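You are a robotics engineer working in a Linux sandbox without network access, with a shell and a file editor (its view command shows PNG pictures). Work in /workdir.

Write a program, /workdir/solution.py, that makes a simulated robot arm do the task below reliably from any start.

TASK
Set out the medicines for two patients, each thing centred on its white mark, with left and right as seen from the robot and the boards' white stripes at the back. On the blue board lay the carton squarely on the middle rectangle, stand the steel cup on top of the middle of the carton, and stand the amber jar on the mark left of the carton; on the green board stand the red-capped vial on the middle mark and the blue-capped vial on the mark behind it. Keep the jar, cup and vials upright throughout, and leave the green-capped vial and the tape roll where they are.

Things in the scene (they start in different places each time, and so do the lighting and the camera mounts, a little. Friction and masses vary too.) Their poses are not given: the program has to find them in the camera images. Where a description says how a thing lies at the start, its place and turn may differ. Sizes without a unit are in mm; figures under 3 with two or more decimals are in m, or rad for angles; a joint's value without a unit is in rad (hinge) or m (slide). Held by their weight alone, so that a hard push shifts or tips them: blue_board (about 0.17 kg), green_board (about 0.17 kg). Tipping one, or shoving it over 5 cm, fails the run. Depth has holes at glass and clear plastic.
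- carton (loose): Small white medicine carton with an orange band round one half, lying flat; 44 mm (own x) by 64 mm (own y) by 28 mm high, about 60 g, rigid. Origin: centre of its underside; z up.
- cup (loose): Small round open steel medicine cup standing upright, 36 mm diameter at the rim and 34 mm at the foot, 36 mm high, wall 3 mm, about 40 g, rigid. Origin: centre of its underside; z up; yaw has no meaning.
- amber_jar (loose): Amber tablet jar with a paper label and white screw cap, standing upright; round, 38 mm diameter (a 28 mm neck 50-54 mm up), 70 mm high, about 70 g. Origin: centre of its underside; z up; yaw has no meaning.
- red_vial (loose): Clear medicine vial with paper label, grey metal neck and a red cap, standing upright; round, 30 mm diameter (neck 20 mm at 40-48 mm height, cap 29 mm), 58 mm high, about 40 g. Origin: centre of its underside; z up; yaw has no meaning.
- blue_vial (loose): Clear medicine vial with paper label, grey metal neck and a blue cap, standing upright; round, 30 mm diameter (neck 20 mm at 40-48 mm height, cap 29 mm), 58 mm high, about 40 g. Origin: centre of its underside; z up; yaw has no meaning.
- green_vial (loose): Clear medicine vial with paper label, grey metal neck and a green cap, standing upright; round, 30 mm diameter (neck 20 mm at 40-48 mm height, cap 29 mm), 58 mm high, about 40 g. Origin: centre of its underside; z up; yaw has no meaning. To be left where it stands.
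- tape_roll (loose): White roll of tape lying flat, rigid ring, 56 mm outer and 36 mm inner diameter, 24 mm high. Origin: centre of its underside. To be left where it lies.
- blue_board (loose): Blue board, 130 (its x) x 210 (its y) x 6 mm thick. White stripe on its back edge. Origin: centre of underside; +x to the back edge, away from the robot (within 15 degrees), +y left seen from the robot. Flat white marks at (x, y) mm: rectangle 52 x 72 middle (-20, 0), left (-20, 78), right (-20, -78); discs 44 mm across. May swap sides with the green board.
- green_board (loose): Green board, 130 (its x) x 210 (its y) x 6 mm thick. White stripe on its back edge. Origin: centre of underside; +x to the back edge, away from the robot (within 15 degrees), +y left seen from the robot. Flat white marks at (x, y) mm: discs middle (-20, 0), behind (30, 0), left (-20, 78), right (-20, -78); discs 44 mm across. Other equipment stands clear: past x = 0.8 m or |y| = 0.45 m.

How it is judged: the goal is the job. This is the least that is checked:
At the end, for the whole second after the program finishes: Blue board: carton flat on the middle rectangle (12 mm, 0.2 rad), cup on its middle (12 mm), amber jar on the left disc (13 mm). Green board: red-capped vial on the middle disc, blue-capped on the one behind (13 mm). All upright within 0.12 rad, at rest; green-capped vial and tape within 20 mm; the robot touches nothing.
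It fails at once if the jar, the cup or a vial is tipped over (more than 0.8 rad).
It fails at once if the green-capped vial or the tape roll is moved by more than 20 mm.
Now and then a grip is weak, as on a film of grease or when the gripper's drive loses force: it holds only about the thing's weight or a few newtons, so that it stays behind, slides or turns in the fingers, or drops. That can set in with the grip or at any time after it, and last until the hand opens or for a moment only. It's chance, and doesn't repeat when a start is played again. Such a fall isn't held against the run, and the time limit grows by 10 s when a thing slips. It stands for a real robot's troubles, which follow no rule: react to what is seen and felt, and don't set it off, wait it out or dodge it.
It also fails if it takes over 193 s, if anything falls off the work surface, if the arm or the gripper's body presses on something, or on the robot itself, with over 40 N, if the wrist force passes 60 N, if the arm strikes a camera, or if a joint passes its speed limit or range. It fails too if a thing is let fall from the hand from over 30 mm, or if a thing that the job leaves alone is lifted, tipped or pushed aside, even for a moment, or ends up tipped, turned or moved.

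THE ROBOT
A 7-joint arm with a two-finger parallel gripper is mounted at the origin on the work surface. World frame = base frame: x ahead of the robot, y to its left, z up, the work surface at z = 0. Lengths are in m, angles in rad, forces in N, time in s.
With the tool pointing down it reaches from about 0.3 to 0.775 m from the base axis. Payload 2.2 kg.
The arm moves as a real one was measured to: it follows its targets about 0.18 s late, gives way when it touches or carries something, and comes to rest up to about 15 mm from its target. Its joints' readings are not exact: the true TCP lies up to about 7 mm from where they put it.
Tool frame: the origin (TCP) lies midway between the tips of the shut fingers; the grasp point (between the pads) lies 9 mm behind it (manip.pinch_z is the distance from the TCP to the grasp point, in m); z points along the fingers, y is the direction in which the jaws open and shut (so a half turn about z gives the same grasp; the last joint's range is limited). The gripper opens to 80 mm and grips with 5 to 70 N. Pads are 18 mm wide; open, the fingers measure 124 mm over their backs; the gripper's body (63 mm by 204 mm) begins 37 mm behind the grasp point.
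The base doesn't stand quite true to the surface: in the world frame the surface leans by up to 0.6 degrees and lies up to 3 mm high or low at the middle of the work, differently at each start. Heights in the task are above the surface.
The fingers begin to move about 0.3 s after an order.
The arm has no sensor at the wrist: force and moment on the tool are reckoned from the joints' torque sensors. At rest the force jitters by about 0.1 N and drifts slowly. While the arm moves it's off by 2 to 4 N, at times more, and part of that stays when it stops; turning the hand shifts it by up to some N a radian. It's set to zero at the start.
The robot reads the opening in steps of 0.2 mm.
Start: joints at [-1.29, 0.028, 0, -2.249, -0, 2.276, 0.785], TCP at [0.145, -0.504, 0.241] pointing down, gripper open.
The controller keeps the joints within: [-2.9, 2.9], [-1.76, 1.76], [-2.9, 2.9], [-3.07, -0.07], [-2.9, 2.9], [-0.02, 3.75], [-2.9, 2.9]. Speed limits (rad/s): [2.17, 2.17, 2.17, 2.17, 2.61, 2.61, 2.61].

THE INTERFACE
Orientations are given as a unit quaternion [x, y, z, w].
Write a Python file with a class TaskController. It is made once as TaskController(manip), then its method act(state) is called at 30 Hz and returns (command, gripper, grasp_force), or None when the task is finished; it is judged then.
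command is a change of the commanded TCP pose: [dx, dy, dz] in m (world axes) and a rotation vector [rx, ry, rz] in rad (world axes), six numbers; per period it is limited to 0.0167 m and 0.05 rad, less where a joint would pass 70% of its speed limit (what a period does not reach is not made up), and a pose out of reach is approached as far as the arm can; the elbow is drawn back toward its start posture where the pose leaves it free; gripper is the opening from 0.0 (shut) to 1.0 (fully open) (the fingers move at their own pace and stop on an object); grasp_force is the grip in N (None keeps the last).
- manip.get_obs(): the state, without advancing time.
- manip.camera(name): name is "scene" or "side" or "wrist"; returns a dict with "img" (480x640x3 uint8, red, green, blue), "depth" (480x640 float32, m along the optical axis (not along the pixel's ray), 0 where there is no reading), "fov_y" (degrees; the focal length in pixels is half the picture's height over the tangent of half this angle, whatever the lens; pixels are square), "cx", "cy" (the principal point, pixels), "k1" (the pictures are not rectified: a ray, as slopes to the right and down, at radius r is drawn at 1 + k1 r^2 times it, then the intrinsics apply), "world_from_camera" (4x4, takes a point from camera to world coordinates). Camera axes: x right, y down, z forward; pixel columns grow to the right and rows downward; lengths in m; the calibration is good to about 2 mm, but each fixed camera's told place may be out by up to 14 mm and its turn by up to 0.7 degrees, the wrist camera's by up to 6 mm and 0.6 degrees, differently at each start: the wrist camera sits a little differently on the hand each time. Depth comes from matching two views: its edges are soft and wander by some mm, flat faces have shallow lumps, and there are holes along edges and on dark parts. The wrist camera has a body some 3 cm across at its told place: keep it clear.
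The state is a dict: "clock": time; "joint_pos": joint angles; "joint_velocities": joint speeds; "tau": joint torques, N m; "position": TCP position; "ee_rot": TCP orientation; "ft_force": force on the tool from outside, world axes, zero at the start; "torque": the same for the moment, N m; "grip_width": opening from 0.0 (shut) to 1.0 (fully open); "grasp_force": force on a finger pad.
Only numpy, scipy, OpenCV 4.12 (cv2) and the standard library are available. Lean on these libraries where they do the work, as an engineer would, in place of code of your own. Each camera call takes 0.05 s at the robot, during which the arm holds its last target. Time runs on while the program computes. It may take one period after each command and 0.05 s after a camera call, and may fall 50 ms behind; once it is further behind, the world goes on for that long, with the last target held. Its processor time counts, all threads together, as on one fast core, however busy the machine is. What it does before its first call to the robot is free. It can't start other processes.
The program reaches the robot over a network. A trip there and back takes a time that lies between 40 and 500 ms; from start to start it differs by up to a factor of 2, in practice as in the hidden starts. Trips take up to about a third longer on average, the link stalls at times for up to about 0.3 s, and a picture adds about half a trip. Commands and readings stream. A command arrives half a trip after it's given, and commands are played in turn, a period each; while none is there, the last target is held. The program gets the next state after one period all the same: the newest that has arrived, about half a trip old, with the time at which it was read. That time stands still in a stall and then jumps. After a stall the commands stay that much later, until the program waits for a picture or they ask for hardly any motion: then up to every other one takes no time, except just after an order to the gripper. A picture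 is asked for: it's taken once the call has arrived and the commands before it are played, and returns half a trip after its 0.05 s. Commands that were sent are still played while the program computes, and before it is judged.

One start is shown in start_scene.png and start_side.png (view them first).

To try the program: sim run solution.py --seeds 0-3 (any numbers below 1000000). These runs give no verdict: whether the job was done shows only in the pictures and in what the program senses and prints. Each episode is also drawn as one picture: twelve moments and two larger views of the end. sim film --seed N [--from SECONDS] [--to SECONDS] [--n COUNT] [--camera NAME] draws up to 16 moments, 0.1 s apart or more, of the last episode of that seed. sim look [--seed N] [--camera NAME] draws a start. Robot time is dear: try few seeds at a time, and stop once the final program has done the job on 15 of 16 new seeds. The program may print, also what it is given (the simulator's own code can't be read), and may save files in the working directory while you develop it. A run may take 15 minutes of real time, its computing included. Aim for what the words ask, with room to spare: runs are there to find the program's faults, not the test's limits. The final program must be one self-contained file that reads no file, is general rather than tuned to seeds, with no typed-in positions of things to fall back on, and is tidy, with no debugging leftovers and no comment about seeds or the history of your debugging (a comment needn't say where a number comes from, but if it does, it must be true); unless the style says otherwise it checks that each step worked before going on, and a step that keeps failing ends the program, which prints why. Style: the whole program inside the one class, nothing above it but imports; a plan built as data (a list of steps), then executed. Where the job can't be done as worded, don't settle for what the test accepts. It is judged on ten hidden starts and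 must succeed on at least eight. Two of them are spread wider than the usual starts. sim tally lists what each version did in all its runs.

```bash
cd /workdir; ls -la; sim --help; nproc; python3 -c "import sys; print(sys.version)"
```

View /workdir/start_scene.png

View /workdir/start_side.png

```text
total 796
drwxr-xr-x  3 agent agent   4096 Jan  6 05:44 .
drwxr-xr-x 23 root  root    4096 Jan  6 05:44 ..
drwxr-xr-x  2 agent agent   4096 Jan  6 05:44 pics
-rw-r--r--  1 agent agent 419536 Jan  1  1970 start_scene.png
-rw-r--r--  1 agent agent 378562 Jan  1  1970 start_side.png
usage: sim [-h] {run,look,film,tally} ...

positional arguments:
  {run,look,film,tally}

options:
  -h, --help            show this help message and exit
4
3.13.15 (main, Aug  5 2026, 12:25:43) [GCC 15.3.0]
```

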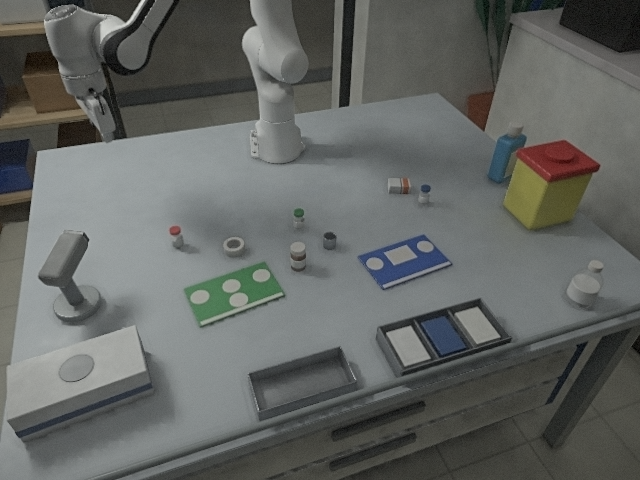

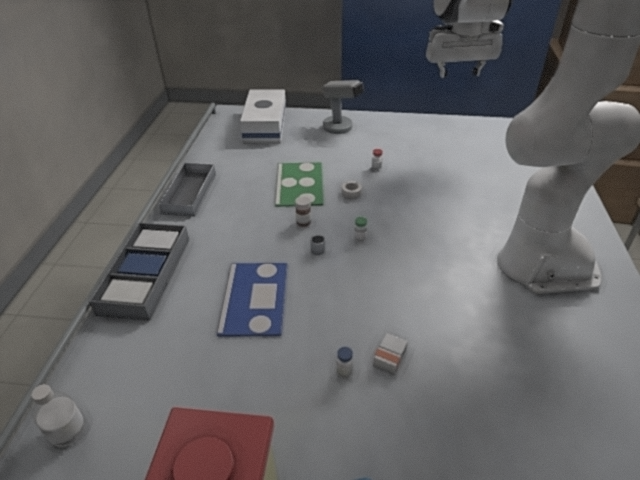

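```bash
cd /workdir; sim run --help; sim look --help; sim film --help; sim tally; ls pics; python3 -c "import cv2,scipy,numpy;print(cv2.__version__,scipy.__version__,numpy.__version__)"; pip list 2>/dev/null
```

```bash
cd /workdir; for s in 1 2 3 4; do sim look --seed $s; done; sim look --seed 1 --camera wrist; ls pics
```

```text
usage: sim run [-h] [--seeds SEEDS] [--film] program

positional arguments:
  program

options:
  -h, --help     show this help message and exit
  --seeds SEEDS
  --film
usage: sim look [-h] [--seed SEED] [--camera CAMERA]

options:
  -h, --help       show this help message and exit
  --seed SEED
  --camera CAMERA
usage: sim film [-h] [--seed SEED] [--from START] [--to STOP] [--n N]
                [--camera CAMERA]

options:
  -h, --help       show this help message and exit
  --seed SEED
  --from START
  --to STOP
  --n N
  --camera CAMERA
no runs yet
4.12.0 1.16.1 2.3.5
```

```text
picture: /workdir/pics/look_1.png
picture: /workdir/pics/look_2.png
picture: /workdir/pics/look_3.png
picture: /workdir/pics/look_4.png
picture: /workdir/pics/look_5.png
look_1.png
look_2.png
look_3.png
look_4.png
look_5.png
```

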